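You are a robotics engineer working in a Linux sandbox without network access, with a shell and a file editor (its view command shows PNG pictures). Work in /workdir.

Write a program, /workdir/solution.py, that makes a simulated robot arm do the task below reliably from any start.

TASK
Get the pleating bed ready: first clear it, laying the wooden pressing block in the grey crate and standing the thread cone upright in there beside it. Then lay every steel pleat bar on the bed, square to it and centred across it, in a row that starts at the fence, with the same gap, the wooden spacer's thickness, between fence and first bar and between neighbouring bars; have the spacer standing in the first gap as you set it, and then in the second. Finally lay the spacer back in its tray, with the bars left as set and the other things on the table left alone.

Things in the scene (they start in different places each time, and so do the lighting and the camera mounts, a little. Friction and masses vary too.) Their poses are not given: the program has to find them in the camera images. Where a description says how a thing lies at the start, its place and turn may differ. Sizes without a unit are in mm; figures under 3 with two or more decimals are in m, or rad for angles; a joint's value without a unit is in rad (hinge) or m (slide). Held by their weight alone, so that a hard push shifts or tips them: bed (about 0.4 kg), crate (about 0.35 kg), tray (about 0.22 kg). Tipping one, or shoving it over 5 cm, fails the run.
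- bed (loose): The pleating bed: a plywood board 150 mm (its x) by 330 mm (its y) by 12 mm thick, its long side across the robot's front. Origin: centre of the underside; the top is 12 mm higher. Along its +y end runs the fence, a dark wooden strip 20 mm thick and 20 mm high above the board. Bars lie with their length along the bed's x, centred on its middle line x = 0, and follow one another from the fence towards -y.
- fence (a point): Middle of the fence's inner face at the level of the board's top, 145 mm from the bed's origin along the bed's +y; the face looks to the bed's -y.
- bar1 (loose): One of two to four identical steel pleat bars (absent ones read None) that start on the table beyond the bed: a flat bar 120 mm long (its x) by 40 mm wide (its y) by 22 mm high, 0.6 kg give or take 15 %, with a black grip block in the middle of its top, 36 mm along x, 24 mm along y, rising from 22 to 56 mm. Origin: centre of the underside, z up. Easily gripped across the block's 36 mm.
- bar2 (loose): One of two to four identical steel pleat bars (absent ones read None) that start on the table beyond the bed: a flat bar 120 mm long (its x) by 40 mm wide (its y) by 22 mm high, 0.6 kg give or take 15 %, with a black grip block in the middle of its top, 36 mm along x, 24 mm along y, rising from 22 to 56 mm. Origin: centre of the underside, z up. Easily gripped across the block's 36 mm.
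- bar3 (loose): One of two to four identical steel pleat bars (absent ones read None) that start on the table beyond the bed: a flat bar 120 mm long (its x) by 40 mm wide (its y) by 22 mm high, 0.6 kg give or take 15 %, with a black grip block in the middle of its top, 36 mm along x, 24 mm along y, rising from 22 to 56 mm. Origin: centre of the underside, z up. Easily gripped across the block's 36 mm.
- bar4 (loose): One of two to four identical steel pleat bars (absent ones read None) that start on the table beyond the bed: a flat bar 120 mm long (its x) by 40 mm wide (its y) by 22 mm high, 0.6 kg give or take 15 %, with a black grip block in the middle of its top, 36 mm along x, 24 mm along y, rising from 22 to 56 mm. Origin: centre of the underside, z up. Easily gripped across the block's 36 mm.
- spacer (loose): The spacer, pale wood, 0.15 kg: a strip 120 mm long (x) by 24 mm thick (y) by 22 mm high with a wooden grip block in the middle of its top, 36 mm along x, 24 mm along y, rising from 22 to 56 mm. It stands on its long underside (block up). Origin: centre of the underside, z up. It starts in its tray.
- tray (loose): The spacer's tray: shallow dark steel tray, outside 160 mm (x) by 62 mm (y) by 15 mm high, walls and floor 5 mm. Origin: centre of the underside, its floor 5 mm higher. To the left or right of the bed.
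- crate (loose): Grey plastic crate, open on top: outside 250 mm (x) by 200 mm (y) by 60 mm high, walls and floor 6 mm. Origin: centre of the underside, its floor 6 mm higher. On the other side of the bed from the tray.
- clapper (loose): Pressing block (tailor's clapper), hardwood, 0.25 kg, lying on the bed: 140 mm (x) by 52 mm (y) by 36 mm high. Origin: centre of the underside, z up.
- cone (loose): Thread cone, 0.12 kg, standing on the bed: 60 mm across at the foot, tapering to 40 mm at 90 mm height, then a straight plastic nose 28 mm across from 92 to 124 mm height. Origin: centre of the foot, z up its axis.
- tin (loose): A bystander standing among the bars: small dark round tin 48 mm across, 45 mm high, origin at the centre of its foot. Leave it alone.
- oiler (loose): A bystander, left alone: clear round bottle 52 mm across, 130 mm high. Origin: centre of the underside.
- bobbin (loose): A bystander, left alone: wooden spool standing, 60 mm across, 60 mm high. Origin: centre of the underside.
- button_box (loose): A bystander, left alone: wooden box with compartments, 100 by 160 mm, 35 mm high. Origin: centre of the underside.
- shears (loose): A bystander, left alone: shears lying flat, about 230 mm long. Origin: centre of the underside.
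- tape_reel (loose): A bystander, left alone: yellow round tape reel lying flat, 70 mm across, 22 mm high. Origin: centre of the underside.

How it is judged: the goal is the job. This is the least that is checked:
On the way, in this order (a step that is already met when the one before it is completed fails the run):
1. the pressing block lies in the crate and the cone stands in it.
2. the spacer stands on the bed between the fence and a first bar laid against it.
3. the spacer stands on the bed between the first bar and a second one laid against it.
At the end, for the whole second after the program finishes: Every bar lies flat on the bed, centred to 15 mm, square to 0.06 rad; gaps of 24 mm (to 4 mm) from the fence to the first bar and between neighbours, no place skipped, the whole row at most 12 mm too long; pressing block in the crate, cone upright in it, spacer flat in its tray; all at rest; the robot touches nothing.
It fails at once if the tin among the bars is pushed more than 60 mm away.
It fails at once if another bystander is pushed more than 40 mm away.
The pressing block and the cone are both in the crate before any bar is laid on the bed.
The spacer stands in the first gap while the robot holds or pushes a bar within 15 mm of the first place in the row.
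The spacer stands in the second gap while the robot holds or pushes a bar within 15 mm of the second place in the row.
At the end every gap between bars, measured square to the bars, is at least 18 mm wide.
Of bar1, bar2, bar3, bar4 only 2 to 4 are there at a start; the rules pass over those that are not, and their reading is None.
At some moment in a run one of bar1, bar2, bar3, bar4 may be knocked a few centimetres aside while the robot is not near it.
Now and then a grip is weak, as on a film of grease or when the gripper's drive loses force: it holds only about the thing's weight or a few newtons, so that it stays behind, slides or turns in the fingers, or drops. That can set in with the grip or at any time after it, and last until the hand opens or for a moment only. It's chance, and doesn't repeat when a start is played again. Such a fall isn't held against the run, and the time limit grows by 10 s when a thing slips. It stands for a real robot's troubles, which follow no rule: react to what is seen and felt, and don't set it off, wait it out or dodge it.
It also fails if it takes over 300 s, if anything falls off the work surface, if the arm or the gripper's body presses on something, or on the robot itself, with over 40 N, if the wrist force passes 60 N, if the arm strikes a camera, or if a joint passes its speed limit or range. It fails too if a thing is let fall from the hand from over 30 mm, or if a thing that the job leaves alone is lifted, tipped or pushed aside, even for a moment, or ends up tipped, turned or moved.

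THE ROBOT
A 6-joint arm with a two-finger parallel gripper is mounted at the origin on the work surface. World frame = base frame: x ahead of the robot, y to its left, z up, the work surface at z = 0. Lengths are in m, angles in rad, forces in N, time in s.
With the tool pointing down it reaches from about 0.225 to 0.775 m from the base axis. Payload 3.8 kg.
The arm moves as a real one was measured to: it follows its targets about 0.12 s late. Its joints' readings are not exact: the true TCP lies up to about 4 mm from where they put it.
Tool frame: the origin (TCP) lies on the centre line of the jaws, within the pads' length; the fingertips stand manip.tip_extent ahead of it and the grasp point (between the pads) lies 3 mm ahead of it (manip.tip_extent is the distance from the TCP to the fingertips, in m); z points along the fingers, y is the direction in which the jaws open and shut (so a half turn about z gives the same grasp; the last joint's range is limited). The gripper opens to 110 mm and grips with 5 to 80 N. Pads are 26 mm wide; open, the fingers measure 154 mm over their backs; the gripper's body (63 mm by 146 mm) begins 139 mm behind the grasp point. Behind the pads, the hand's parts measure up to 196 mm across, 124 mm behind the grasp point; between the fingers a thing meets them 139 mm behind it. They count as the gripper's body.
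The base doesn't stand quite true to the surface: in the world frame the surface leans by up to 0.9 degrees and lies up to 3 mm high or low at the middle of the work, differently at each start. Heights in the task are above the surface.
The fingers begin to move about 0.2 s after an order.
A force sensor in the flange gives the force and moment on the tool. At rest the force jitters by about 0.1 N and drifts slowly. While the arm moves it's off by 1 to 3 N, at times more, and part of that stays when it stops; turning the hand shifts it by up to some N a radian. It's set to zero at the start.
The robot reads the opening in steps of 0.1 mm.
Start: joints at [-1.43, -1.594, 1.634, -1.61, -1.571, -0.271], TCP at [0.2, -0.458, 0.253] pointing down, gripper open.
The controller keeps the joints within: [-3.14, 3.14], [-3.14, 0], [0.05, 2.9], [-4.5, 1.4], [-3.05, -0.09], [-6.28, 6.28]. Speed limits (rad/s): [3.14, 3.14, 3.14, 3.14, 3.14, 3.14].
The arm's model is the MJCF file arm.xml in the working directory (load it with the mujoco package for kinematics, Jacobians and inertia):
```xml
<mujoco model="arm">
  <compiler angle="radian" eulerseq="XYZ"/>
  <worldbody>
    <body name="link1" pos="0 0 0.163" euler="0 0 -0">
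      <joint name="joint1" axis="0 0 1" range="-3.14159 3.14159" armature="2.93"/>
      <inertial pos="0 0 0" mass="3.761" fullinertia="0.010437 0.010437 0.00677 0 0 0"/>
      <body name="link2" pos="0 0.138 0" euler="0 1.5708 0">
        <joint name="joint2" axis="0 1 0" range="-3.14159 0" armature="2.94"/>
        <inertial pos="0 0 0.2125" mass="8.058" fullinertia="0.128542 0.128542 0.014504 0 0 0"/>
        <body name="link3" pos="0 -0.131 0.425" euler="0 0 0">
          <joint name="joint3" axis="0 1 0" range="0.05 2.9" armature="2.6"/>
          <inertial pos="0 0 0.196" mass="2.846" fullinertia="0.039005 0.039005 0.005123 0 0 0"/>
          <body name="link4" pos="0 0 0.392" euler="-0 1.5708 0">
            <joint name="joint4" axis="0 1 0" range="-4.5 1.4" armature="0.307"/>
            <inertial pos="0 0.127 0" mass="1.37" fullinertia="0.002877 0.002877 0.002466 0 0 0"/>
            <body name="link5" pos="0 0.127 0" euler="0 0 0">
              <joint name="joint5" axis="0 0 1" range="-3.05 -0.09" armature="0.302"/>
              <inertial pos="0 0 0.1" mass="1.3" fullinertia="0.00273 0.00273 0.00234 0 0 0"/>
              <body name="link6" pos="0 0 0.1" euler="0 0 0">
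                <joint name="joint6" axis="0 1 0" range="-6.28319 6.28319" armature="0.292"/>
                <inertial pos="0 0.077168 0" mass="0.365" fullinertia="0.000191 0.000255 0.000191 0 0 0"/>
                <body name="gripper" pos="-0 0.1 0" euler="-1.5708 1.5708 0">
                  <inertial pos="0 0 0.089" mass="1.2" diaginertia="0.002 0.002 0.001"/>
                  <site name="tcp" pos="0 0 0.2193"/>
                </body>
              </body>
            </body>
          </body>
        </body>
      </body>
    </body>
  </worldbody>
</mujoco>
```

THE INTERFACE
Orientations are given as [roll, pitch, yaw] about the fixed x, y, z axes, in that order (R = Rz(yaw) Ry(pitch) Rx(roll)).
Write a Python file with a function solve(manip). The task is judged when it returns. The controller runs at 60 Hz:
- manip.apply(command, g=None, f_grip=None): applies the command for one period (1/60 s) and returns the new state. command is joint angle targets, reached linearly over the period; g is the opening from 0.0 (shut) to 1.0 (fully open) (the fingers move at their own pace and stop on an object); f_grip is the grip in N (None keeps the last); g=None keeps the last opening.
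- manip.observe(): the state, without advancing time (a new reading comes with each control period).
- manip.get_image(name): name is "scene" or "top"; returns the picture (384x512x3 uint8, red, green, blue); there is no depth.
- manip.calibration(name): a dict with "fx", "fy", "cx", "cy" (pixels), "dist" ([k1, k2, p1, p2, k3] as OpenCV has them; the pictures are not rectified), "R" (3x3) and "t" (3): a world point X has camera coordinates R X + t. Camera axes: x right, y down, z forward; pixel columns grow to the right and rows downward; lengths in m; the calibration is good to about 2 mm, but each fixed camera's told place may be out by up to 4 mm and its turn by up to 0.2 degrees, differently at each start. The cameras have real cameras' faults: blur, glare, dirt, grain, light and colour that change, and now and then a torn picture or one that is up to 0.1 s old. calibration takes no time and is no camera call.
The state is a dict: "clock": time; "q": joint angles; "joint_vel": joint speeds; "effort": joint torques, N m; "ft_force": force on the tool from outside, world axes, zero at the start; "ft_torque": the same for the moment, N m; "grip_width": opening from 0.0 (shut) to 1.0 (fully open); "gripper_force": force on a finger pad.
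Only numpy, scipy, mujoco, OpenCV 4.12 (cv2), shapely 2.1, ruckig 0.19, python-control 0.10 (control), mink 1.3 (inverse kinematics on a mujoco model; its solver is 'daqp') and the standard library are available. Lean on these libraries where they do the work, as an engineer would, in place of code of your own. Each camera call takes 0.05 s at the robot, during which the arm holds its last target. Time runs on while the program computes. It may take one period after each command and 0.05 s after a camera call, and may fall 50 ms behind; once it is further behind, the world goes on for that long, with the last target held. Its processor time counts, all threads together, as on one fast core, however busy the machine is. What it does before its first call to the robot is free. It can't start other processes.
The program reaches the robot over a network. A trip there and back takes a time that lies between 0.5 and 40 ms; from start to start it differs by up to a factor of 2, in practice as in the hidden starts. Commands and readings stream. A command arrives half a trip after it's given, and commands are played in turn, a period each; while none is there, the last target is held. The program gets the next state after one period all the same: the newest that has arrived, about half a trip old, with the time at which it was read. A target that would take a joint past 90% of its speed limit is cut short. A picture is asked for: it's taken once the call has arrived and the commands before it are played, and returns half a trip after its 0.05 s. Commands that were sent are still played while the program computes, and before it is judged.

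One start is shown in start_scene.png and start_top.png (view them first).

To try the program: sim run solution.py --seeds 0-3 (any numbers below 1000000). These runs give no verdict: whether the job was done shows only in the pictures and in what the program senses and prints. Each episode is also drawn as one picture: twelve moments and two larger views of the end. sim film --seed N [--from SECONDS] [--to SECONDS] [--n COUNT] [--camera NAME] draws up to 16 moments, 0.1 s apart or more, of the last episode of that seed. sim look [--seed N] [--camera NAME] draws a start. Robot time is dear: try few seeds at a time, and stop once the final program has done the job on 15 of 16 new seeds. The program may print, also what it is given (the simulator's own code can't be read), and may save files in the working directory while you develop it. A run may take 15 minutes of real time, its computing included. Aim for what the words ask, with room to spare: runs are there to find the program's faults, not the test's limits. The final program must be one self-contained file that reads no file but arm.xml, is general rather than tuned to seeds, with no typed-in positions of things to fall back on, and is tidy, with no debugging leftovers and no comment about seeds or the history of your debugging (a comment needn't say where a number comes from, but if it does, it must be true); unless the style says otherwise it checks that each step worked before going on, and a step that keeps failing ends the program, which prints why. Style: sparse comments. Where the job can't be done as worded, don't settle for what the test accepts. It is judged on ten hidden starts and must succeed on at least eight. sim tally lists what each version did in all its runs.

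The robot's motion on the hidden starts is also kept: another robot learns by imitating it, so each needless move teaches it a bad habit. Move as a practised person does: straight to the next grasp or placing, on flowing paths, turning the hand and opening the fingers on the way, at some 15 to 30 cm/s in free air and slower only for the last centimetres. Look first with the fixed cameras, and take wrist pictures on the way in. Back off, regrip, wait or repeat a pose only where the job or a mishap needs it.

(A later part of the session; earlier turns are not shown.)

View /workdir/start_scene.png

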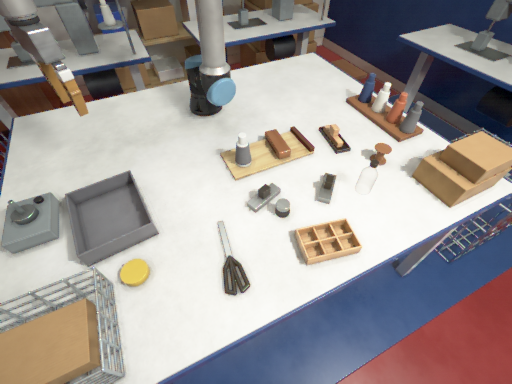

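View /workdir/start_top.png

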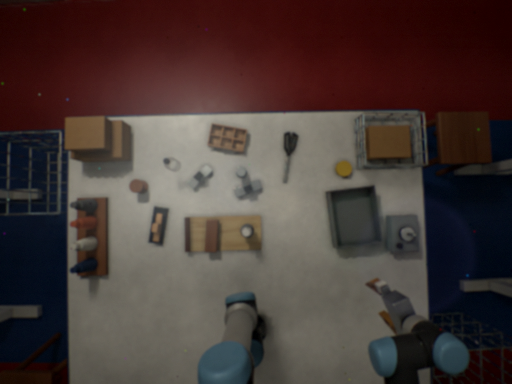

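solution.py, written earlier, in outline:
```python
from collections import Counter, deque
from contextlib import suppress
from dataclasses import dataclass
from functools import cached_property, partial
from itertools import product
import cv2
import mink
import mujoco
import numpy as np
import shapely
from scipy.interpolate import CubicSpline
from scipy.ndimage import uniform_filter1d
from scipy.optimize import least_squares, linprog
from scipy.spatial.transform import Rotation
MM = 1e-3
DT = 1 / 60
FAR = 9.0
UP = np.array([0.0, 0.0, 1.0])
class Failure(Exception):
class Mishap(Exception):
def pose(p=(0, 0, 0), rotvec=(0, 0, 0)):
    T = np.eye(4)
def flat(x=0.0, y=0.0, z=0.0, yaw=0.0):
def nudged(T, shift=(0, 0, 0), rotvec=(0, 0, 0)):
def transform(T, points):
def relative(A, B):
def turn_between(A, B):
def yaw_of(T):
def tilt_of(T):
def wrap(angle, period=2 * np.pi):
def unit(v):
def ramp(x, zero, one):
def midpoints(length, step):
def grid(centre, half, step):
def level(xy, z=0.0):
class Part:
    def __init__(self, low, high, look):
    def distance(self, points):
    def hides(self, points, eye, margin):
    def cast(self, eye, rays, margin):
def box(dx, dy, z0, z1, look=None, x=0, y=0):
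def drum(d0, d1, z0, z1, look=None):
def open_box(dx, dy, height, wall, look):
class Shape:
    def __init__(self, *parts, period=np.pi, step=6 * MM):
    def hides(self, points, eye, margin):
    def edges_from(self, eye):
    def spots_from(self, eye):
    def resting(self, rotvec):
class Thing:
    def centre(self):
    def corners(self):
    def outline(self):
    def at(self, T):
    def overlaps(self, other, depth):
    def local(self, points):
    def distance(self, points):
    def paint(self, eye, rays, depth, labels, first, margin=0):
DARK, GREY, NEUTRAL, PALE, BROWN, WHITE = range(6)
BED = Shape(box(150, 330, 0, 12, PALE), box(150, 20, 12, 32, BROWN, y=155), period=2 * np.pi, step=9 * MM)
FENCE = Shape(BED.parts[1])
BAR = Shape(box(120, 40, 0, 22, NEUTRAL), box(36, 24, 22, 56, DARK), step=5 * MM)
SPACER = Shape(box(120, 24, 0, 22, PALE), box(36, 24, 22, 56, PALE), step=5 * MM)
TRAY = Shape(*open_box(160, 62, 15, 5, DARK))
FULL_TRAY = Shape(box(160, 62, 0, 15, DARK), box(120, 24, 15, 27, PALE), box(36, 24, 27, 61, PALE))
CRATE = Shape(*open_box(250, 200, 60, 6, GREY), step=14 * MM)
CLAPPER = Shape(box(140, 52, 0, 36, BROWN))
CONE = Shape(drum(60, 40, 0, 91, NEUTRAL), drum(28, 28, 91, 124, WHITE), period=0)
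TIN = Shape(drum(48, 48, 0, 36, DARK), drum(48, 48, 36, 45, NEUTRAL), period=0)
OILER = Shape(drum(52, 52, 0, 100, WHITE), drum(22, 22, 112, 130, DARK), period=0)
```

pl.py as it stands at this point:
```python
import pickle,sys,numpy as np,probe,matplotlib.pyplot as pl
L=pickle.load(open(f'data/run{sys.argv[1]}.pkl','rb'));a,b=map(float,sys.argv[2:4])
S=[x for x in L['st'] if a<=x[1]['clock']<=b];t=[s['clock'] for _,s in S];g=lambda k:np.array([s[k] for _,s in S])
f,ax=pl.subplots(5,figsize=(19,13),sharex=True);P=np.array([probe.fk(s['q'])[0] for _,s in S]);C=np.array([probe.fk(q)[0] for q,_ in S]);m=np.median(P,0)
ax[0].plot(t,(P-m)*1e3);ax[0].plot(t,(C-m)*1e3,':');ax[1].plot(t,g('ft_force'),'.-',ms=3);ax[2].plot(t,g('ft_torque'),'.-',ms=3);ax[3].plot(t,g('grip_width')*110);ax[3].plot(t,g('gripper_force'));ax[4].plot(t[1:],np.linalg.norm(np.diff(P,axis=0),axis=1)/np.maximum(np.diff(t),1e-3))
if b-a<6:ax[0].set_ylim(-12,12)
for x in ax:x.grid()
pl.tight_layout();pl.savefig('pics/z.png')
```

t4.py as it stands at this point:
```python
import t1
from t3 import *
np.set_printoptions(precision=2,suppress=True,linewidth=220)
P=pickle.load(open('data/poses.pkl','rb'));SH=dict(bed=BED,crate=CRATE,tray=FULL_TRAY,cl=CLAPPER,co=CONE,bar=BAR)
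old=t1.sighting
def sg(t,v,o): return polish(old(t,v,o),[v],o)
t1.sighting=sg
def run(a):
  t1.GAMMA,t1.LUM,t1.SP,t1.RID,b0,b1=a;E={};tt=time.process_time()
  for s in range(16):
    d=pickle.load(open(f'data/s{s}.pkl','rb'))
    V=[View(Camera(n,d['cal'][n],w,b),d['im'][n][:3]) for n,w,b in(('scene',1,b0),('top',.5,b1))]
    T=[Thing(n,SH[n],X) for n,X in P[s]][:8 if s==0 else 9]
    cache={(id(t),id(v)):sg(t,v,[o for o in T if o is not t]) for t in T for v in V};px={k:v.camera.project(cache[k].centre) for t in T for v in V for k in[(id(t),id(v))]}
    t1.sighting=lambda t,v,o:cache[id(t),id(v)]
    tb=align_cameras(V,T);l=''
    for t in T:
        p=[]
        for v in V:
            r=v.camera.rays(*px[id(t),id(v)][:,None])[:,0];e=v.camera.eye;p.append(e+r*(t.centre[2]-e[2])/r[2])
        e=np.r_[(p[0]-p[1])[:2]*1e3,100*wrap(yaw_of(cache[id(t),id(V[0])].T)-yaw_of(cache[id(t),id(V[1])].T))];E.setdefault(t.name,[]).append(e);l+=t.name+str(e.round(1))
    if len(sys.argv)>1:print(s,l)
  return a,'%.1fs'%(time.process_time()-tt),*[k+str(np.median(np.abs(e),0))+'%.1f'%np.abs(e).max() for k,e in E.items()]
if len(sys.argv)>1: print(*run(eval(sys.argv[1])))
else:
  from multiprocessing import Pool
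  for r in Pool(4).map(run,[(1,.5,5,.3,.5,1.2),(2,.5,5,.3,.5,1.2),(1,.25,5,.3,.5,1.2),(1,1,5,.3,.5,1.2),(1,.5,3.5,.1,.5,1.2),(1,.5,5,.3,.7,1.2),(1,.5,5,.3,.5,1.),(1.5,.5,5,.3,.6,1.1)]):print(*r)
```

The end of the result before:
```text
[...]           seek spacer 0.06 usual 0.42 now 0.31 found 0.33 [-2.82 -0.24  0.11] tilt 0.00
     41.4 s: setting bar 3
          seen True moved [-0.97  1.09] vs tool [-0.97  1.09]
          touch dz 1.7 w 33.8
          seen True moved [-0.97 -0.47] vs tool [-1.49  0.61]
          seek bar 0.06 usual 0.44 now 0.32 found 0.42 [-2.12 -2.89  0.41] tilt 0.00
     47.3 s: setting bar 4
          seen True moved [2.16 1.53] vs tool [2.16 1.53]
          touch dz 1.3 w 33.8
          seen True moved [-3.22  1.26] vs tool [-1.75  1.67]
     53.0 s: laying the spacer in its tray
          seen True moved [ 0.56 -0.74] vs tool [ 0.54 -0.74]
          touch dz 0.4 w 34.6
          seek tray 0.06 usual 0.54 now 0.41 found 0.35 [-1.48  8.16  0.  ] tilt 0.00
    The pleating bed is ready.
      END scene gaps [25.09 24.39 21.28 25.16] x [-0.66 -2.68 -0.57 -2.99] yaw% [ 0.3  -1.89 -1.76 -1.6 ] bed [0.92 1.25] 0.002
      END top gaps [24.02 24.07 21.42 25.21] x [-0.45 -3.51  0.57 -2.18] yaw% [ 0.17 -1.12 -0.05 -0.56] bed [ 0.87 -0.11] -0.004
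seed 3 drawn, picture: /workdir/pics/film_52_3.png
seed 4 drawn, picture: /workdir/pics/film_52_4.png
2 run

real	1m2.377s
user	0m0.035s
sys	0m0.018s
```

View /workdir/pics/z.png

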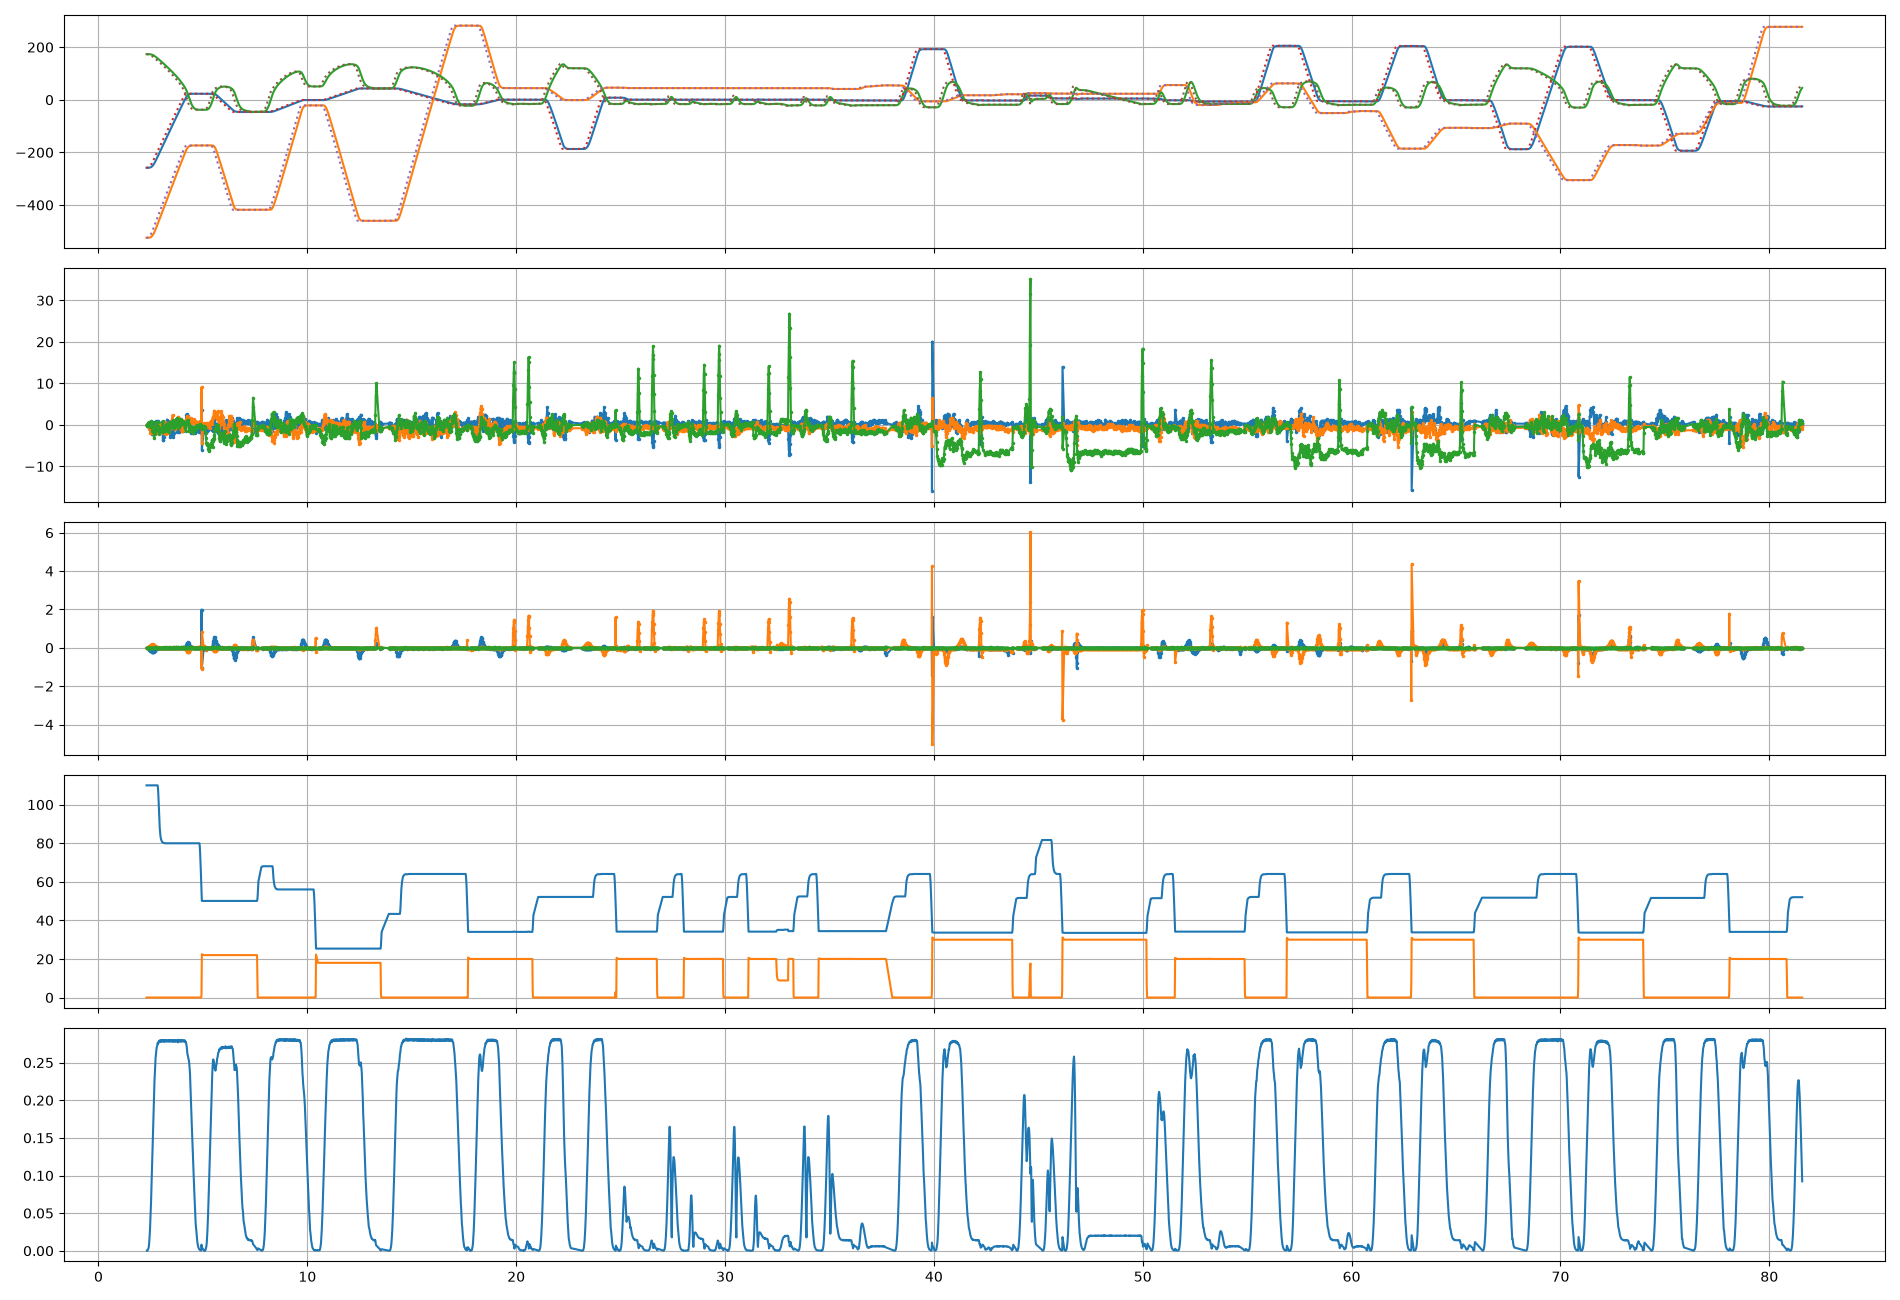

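```bash
cd /workdir; cat > rp.py <<'E'
import pickle,sys,time
import solution as S
from solution import *
np.set_printoptions(precision=2,suppress=True,linewidth=220)
SH={'bed':BED,'crate':CRATE,'tray':TRAY,'pressing block':CLAPPER,'cone':CONE,'bar':BAR,'spacer':SPACER,'tin':TIN,'oiler':OILER}
def looks(s):
    L=pickle.load(open(f'data/run{s}.pkl','rb'))
    for l in L['looks'][1:]:
        a=Arm(type('M',(),{'observe':lambda _:l['st'],'tip_extent':.022})());a.q=l['q'];a.table=l['table']
        C=[Camera(n,L['cal'][n],w,b) for n,w,b in(('scene',1,.7),('top',.5,1.1))]
        for c,T in zip(C,l['cam']):c.T=T
        yield l['t'],a,[View(c,f,a.body()) for c,f in zip(C,l['fr'])],[Thing(n,SH[n],T) for n,T in l['things']]
def crop(v,p,things,k=5,h=38,txt='',hand=True):
    x0,y0=np.clip(np.rint(v.camera.project(p)).astype(int)-h,0,(511-2*h,383-2*h))
    im=cv2.resize(np.clip(v.balanced*200,0,255).astype(np.uint8)[y0:y0+2*h,x0:x0+2*h],None,fx=k,fy=k,interpolation=cv2.INTER_CUBIC)
    v2=View(v.camera,v.frames)
    for t in things+v.robot[:3]*hand:
        q=(v.edges(t,[o for o in things if o is not t]) if t in things else v2.edges(t,[o for o in v.robot[:3] if o is not t]))[0]
        for u in (v.camera.project(q)-(x0,y0)+.5)*k-.5: cv2.circle(im,tuple(np.rint(u).astype(int)),1,(0,255,0) if t in things else (0,80,255),-1)
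    cv2.putText(im,txt,(3,16),0,.6,(255,0,0),2);return im[...,::-1]
def sheet(I,n=5):
    I=I+[I[0]*0]*(-len(I)%n);cv2.imwrite('pics/z.png',np.vstack([np.hstack(I[i:i+n]) for i in range(0,len(I),n)]))
if __name__=='__main__':
    a0,b0=map(float,sys.argv[2:4]);wide=len(sys.argv)>4
    sheet([crop(V[0],T[0].centre if wide else a.tool[:3,3],T,*((3,105) if wide else (5,38)),txt='%.1f'%t) for t,a,V,T in looks(sys.argv[1]) if a0<=t<=b0][:9 if wide else 20],3 if wide else 5)
E
python - <<'E'
from rp import *
sheet([crop(V[0],a.tool[:3,3],T,txt='%.1f'%t) for t,a,V,T in looks(3) if t<21 or 36<t<44.7 or 59<t<61][:20])
E
cp pics/z.png pics/z2.png; python pl.py 4 35.5 39
```

View /workdir/pics/z2.png

View /workdir/pics/z.png

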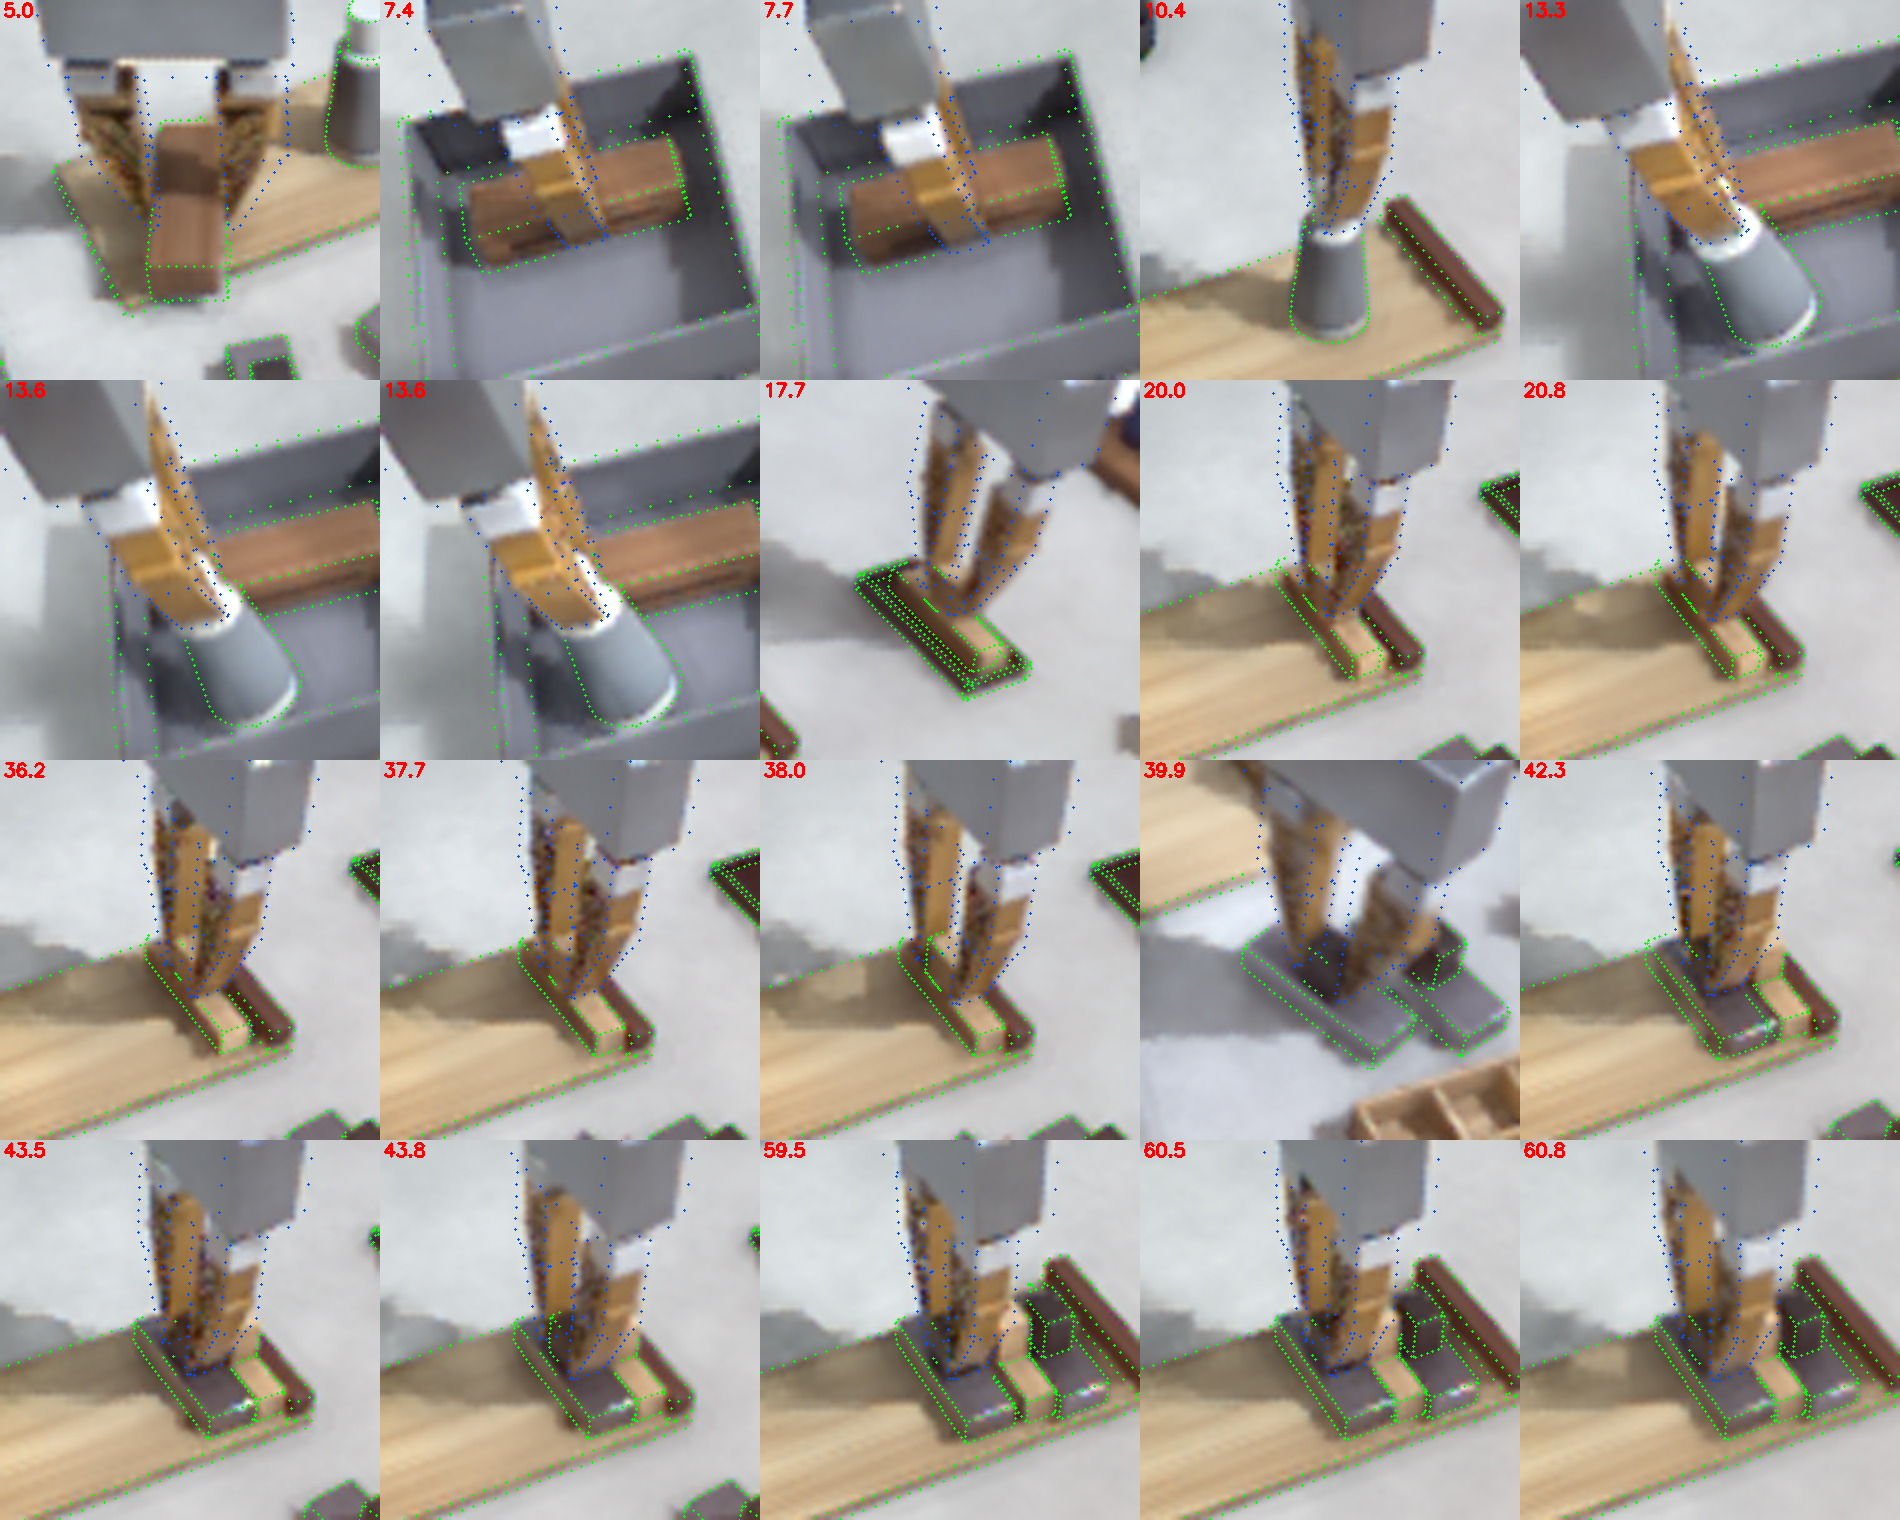

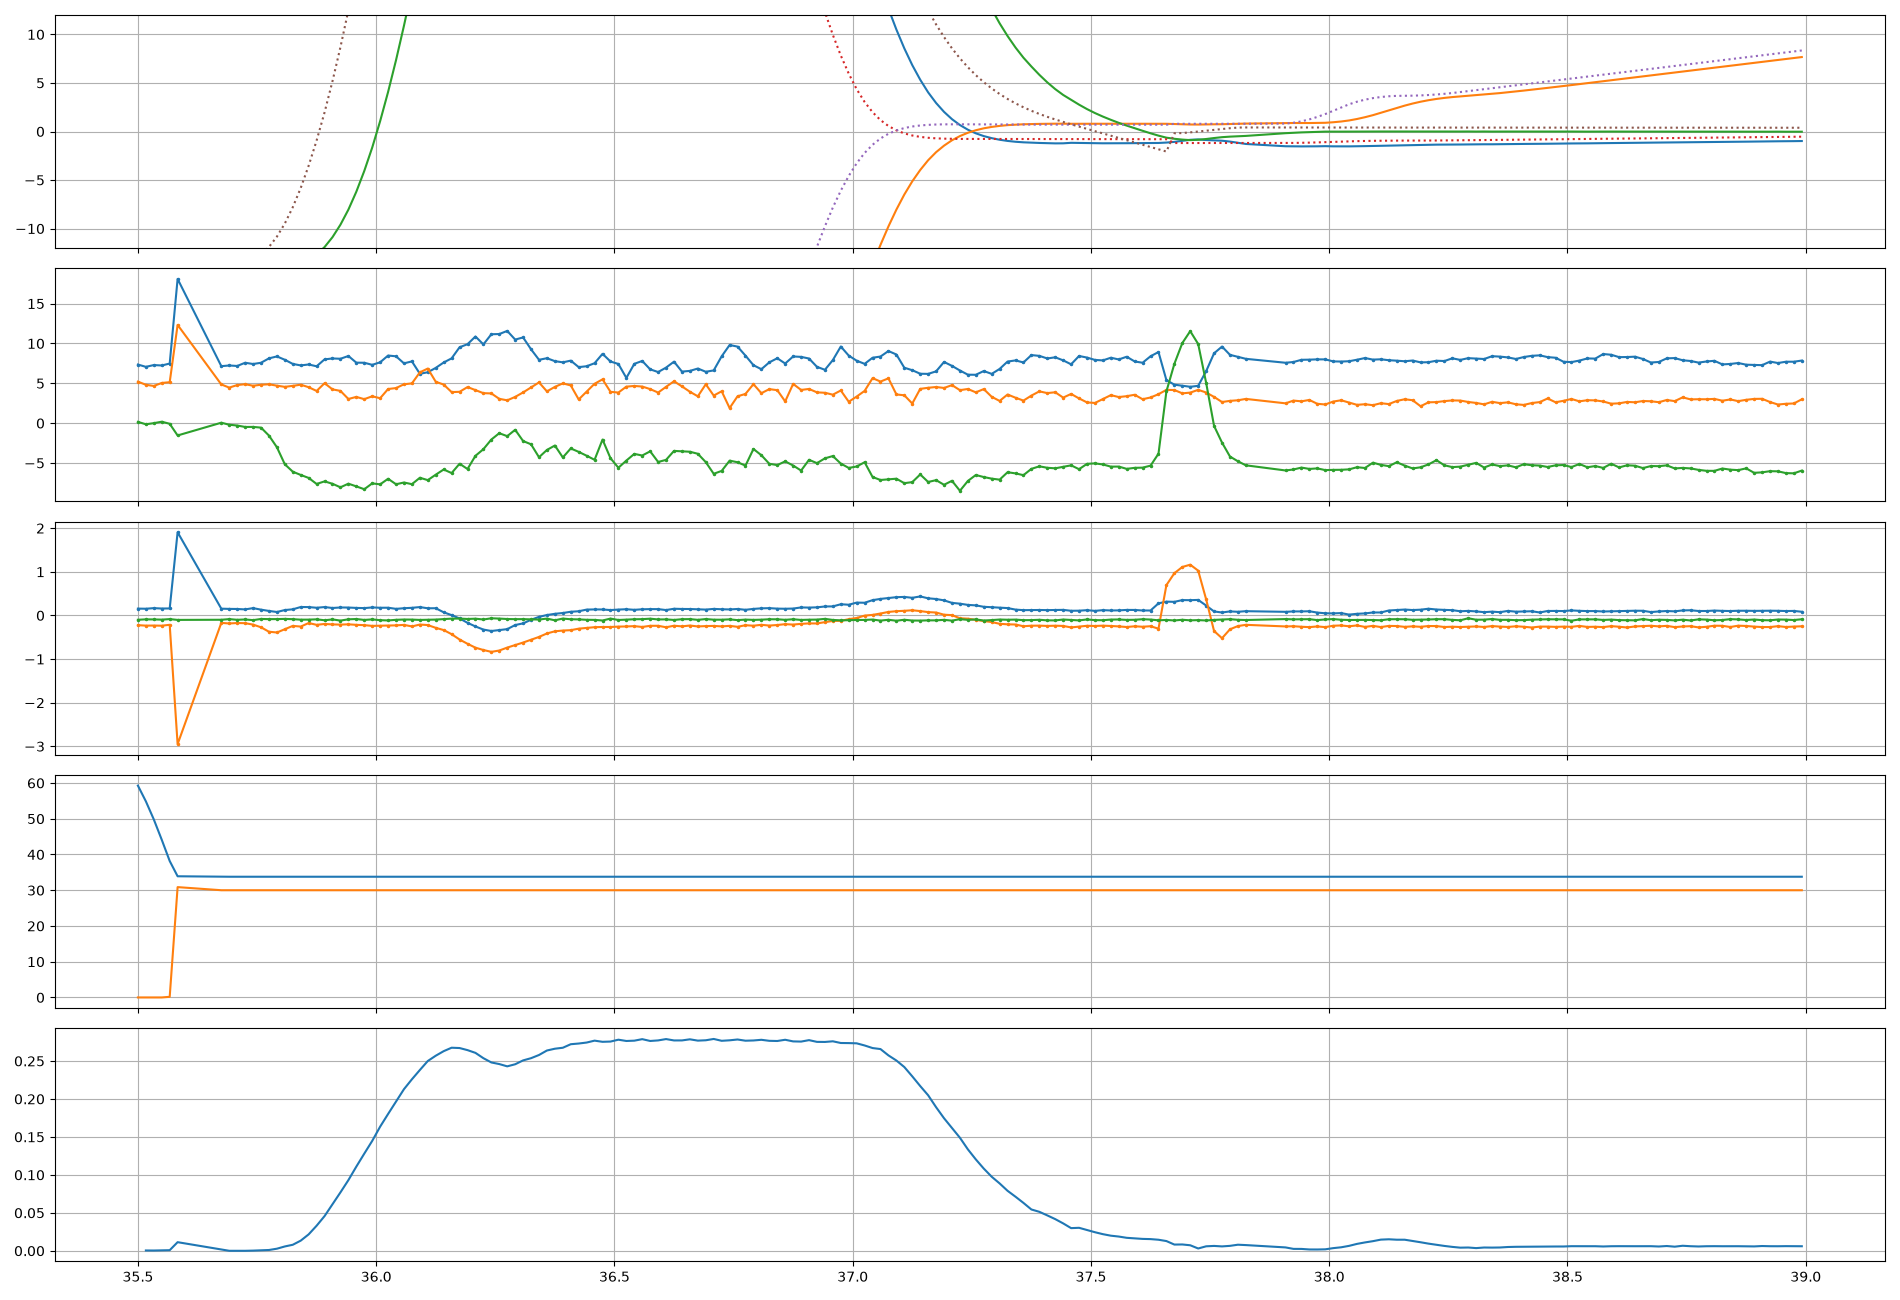

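```bash
cd /workdir; cat > t6.py <<'E'
from rp import *
import rp
D=[(k,a.tool,View(V[0].camera,V[0].frames)) for k,s in enumerate((3,4)) for t,a,V,T in looks(s) for a.table in [pickle.load(open(f'data/run{s}.pkl','rb'))['looks'][1]['table']]]
def fitshape(mk,x,D,n,prior,wt):
  for it in range(8):
    Js=[];rs=[]
    for k,T,v in D:
        th=lambda x:Thing('',mk(x),nudged(T,x[n+3*k:n+3*k+3]*MM) if k>=0 else T)
        t=th(x);i=t.shape.edges_from(t.local(v.camera.eye));P=transform(t.T,t.shape.points[i]);N=v.camera.normals(P,t.shape.tangents[i]@t.T[:3,:3].T);px=v.camera.project(P)
        o,s=v.edge_offsets(px,N,1.5 if it<4 else 1);w=np.sqrt(s)/(1+o*o)
        J=np.stack([((v.camera.project(transform(u.T,u.shape.points[i]))-px)*N).sum(1)/.01 for u in [th(x+.01*e) for e in np.eye(len(x))]],1)
        Js.append(J*w[:,None]);rs.append(o*w)
    J=np.vstack(Js+[np.diag(wt)]);r=np.concatenate(rs+[(prior-x)*wt]);x=x+np.linalg.lstsq(J,r,rcond=None)[0]
  return x
x=np.r_[56.,146,-210,-136,np.zeros(6)]
x=fitshape(lambda x:Shape(box(*x[:4]),step=.0107),x,D[::3],4,x.copy(),np.r_[np.full(4,.01),np.full(6,.3)]);print(x)
P=Shape(box(*x[:4]),step=.008);I=[]
for k,T,v in D:
    t=Thing('',P,T);u=refine(t,[v],axes=[0,1],reaches=(2,1.5,1,1));w=polish(u,[v],axes=[0,1],rounds=3)
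    print(k,T[:3,3],'%.1f'%yaw_of(T),(u.T-T)[:2,3]*1e3,(w.T-T)[:2,3]*1e3);I.append(crop(v,t.centre,[u]))
I=I[::8][:10]
PP=pickle.load(open('data/poses.pkl','rb'))
for s in range(1,11):
    d=pickle.load(open(f'data/s{s}.pkl','rb'));v=View(Camera('scene',d['cal']['scene'],1,.7),d['im']['scene'][:3]);t=sighting(Thing('',CONE,PP[s][4][1]),v,[]);I.append(crop(v,t.centre,[t],10,19))
sheet(I)
E
OMP_NUM_THREADS=1 python t6.py
```

View /workdir/pics/z.png

```text
[  46.94  143.35 -209.37 -137.61   -1.83   -2.      0.8    -2.3    -2.48   -0.81]
0 [ 0.48 -0.11  0.04] 2.7 [-3.91 -1.04] [-5.69 -1.68]
0 [ 0.41 -0.35  0.04] 1.5 [-2.57 -2.03] [-1.74 -2.76]
0 [ 0.41 -0.35  0.04] 1.5 [ 2.53 -2.09] [ 2.43 -2.17]
0 [0.46 0.05 0.13] 1.5 [-3.61 -0.64] [-6.73  0.61]
0 [ 0.5  -0.39  0.13] 1.5 [-4.8  -2.57] [-5.51 -3.81]
0 [ 0.5  -0.39  0.13] 1.5 [-3.43 -2.58] [-4.45 -3.52]
0 [ 0.5  -0.39  0.13] 1.5 [-2.97 -2.62] [-4.39 -3.52]
0 [0.44 0.35 0.06] 1.6 [-2.62  0.39] [-4.22  1.54]
0 [0.46 0.11 0.07] 1.6 [-2.62 -1.32] [-6.37 -0.55]
0 [0.46 0.11 0.06] 1.6 [-3.49 -0.84] [-8.17  0.25]
0 [0.27 0.07 0.2 ] 1.6 [-4.16  0.52] [-12.26   3.72]
0 [0.47 0.11 0.06] 1.6 [-3.65 -0.57] [-5.77 -0.24]
0 [0.46 0.11 0.06] 1.6 [-2.54 -1.47] [-6.64 -0.5 ]
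0 [0.46 0.11 0.06] 1.6 [-3.65 -0.84] [-8.1   0.27]
0 [0.46 0.11 0.06] 1.6 [-3.31 -1.01] [-6.99 -0.16]
0 [0.46 0.11 0.06] 1.6 [-2.47 -1.55] [-6.68 -0.65]
0 [0.46 0.11 0.06] 1.6 [-3.35 -1.12] [-7.95 -0.03]
0 [0.46 0.11 0.06] 1.6 [-3.36 -1.01] [-7.3  -0.09]
0 [0.46 0.11 0.06] 1.6 [-2.47 -1.58] [-6.78 -0.65]
0 [0.46 0.11 0.06] 1.6 [-4.23 -0.63] [-6.34 -0.48]
0 [0.46 0.11 0.06] 1.6 [-3.71 -0.81] [-6.55 -0.21]
0 [0.46 0.11 0.06] 1.6 [-2.38 -1.25] [-4.48 -0.52]
0 [0.46 0.12 0.06] 1.6 [-3.42 -0.7 ] [-6.44  0.14]
0 [0.46 0.12 0.06] 1.6 [-3.8  -0.45] [-6.38  0.22]
0 [0.65 0.06 0.05] 1.9 [-3.85 -0.6 ] [-7.24  0.65]
0 [0.46 0.08 0.06] 1.6 [-3.96 -0.95] [-5.38 -0.69]
0 [0.46 0.09 0.06] 1.6 [-3.32 -0.43] [-6.55  0.39]
0 [0.46 0.09 0.06] 1.6 [-3.85 -0.68] [-7.52  0.46]
0 [0.47 0.09 0.08] 1.5 [-3.82 -0.72] [-5.22 -0.08]
0 [0.46 0.09 0.06] 1.6 [-3.33 -0.87] [-6.63  0.  ]
0 [0.46 0.09 0.06] 1.6 [-2.81 -1.01] [-6.62  0.  ]
0 [0.46 0.12 0.06] 1.6 [-2.63 -0.93] [-6.4   0.16]
0 [0.45 0.05 0.06] 1.6 [-2.49 -1.15] [-5.01 -0.88]
0 [0.45 0.06 0.06] 1.6 [-2.93 -0.78] [-6.82  0.07]
0 [0.45 0.06 0.06] 1.6 [-4.06 -0.76] [-8.4  -0.02]
0 [0.66 0.13 0.05] 1.7 [-3.19 -0.6 ] [-4.35 -0.31]
0 [0.45 0.02 0.06] 1.6 [-2.06 -1.58] [-6.05 -0.76]
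0 [0.45 0.02 0.06] 1.6 [-3.29 -0.43] [-6.55  0.41]
0 [0.45 0.02 0.06] 1.6 [-3.51 -0.94] [-6.93  0.07]
0 [ 0.66 -0.12  0.05] 1.4 [-4.07 -2.04] [-6.17 -2.84]
0 [ 0.46 -0.04  0.06] 1.6 [-1.9  -1.78] [-3.91 -1.27]
0 [ 0.46 -0.04  0.06] 1.6 [-2.55 -1.16] [-14.48  -0.56]
0 [ 0.46 -0.04  0.06] 1.6 [-2.73 -1.59] [-16.54  -1.06]
0 [ 0.46 -0.04  0.06] 1.6 [-2.3  -1.69] [-15.07  -0.96]
0 [ 0.27 -0.02  0.2 ] 1.6 [-7.03  1.13] [-14.9    3.68]
0 [ 0.66 -0.24  0.05] 1.1 [-4.47 -0.61] [-5.9  -1.35]
0 [ 0.46 -0.11  0.06] 1.6 [-1.99 -1.86] [-15.75  -1.43]
0 [ 0.46 -0.11  0.06] 1.6 [-2.39 -1.26] [-14.5    0.96]
0 [ 0.46 -0.11  0.06] 1.6 [-2.22 -1.88] [-13.69   0.35]
0 [ 0.46 -0.11  0.06] 1.6 [-3.02 -1.67] [-11.53   0.39]
0 [ 0.26 -0.06  0.2 ] 1.6 [-3.73  0.09] [-14.11   2.68]
0 [0.45 0.05 0.06] 1.6 [-3.06 -0.91] [-9.36  0.08]
0 [0.43 0.34 0.06] 1.6 [-1.57 -0.6 ] [-3.57  0.96]
0 [0.43 0.34 0.06] 1.6 [-2.78  0.42] [-5.27  2.28]
0 [0.43 0.34 0.13] 1.6 [-0.25 -2.73] [-2.15 -0.2 ]
0 [0.43 0.34 0.13] 1.6 [-3.42  1.07] [-7.82  4.28]
1 [0.49 0.04 0.04] -3.0 [-1.46 -3.41] [-2.37 -2.45]
1 [ 0.42 -0.34  0.04] -1.6 [-0.24 -1.86] [ 0.15 -2.49]
1 [ 0.42 -0.34  0.04] -1.6 [-1.71 -1.82] [-0.29 -2.16]
1 [ 0.5  -0.08  0.13] -1.6 [-1.59 -3.57] [ 0.6  -4.37]
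1 [ 0.51 -0.33  0.12] -1.6 [-0.53 -1.83] [ 0.8  -2.96]
1 [ 0.51 -0.33  0.12] -1.6 [-1.23 -1.84] [-0.21 -2.98]
1 [0.46 0.35 0.06] -1.5 [-1.08 -2.8 ] [-0.29 -3.02]
1 [0.46 0.34 0.14] -1.6 [-1.25 -2.75] [-0.27 -3.81]
1 [0.46 0.35 0.06] -1.6 [-0.94 -2.92] [-0.43 -3.45]
1 [0.49 0.13 0.06] -1.7 [-1.22 -3.55] [ 1.41 -5.42]
1 [0.49 0.14 0.06] -1.7 [-2.08 -2.47] [ 0.55 -4.71]
1 [0.49 0.14 0.06] -1.7 [-1.96 -3.03] [-0.85 -4.03]
1 [0.67 0.12 0.05] -1.7 [-3.46 -1.49] [-4.16 -0.63]
1 [0.49 0.09 0.07] -1.7 [-1.33 -3.66] [ 2.15 -5.27]
1 [0.49 0.1  0.07] -1.7 [-1.8  -2.91] [ 0.57 -4.33]
1 [0.49 0.1  0.07] -1.7 [-1.8  -3.03] [-0.27 -4.28]
1 [0.49 0.14 0.06] -1.7 [-2.54 -2.58] [ 0.15 -5.02]
1 [0.48 0.07 0.06] -1.7 [-1.35 -3.55] [ 2.92 -6.26]
1 [0.48 0.07 0.06] -1.7 [-2.18 -2.75] [ 1.77 -4.3 ]
1 [0.48 0.07 0.06] -1.7 [-1.89 -3.09] [ 1.25 -4.19]
1 [ 0.66 -0.12  0.05] -1.2 [-1.45 -3.35] [-0.55 -3.37]
1 [0.48 0.03 0.07] -1.7 [-0.35 -4.08] [ 0.97 -3.9 ]
1 [0.48 0.04 0.07] -1.7 [-1.43 -3.14] [ 1.09 -4.47]
1 [0.48 0.04 0.07] -1.7 [-1.27 -3.36] [-1.24 -3.75]
1 [0.27 0.02 0.2 ] -1.7 [ 1.77 -3.54] [ 8.86 -6.2 ]
1 [ 0.66 -0.24  0.05] -1.6 [-3.24 -1.96] [-2.46 -3.38]
1 [ 0.48 -0.02  0.07] -1.7 [-0.72 -3.56] [-2.53 -3.67]
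1 [ 0.48 -0.02  0.07] -1.7 [-1.01 -3.47] [-3.84 -3.16]
1 [ 0.48 -0.02  0.07] -1.7 [-0.86 -3.54] [-5.09 -2.88]
1 [0.67 0.23 0.05] -1.4 [-0.83 -3.74] [ 0.65 -6.03]
1 [ 0.47 -0.09  0.07] -1.7 [-1.05 -3.3 ] [-7.7  -2.78]
1 [ 0.47 -0.09  0.07] -1.7 [-1.79 -2.7 ] [-7.49 -2.52]
1 [ 0.47 -0.09  0.07] -1.7 [-2.12 -2.9 ] [-11.19  -2.6 ]
1 [0.49 0.07 0.06] -1.7 [-2.39 -3.09] [ 0.57 -5.11]
1 [0.45 0.35 0.06] -1.6 [-0.36 -3.56] [ 0.45 -4.42]
1 [0.45 0.35 0.06] -1.6 [-1.39 -2.67] [-0.85 -3.45]
1 [0.45 0.35 0.13] -1.6 [ 4.58 -8.2 ] [ 6.59 -8.94]
1 [0.45 0.35 0.13] -1.6 [-1.39 -2.85] [ 1.15 -4.1 ]
```

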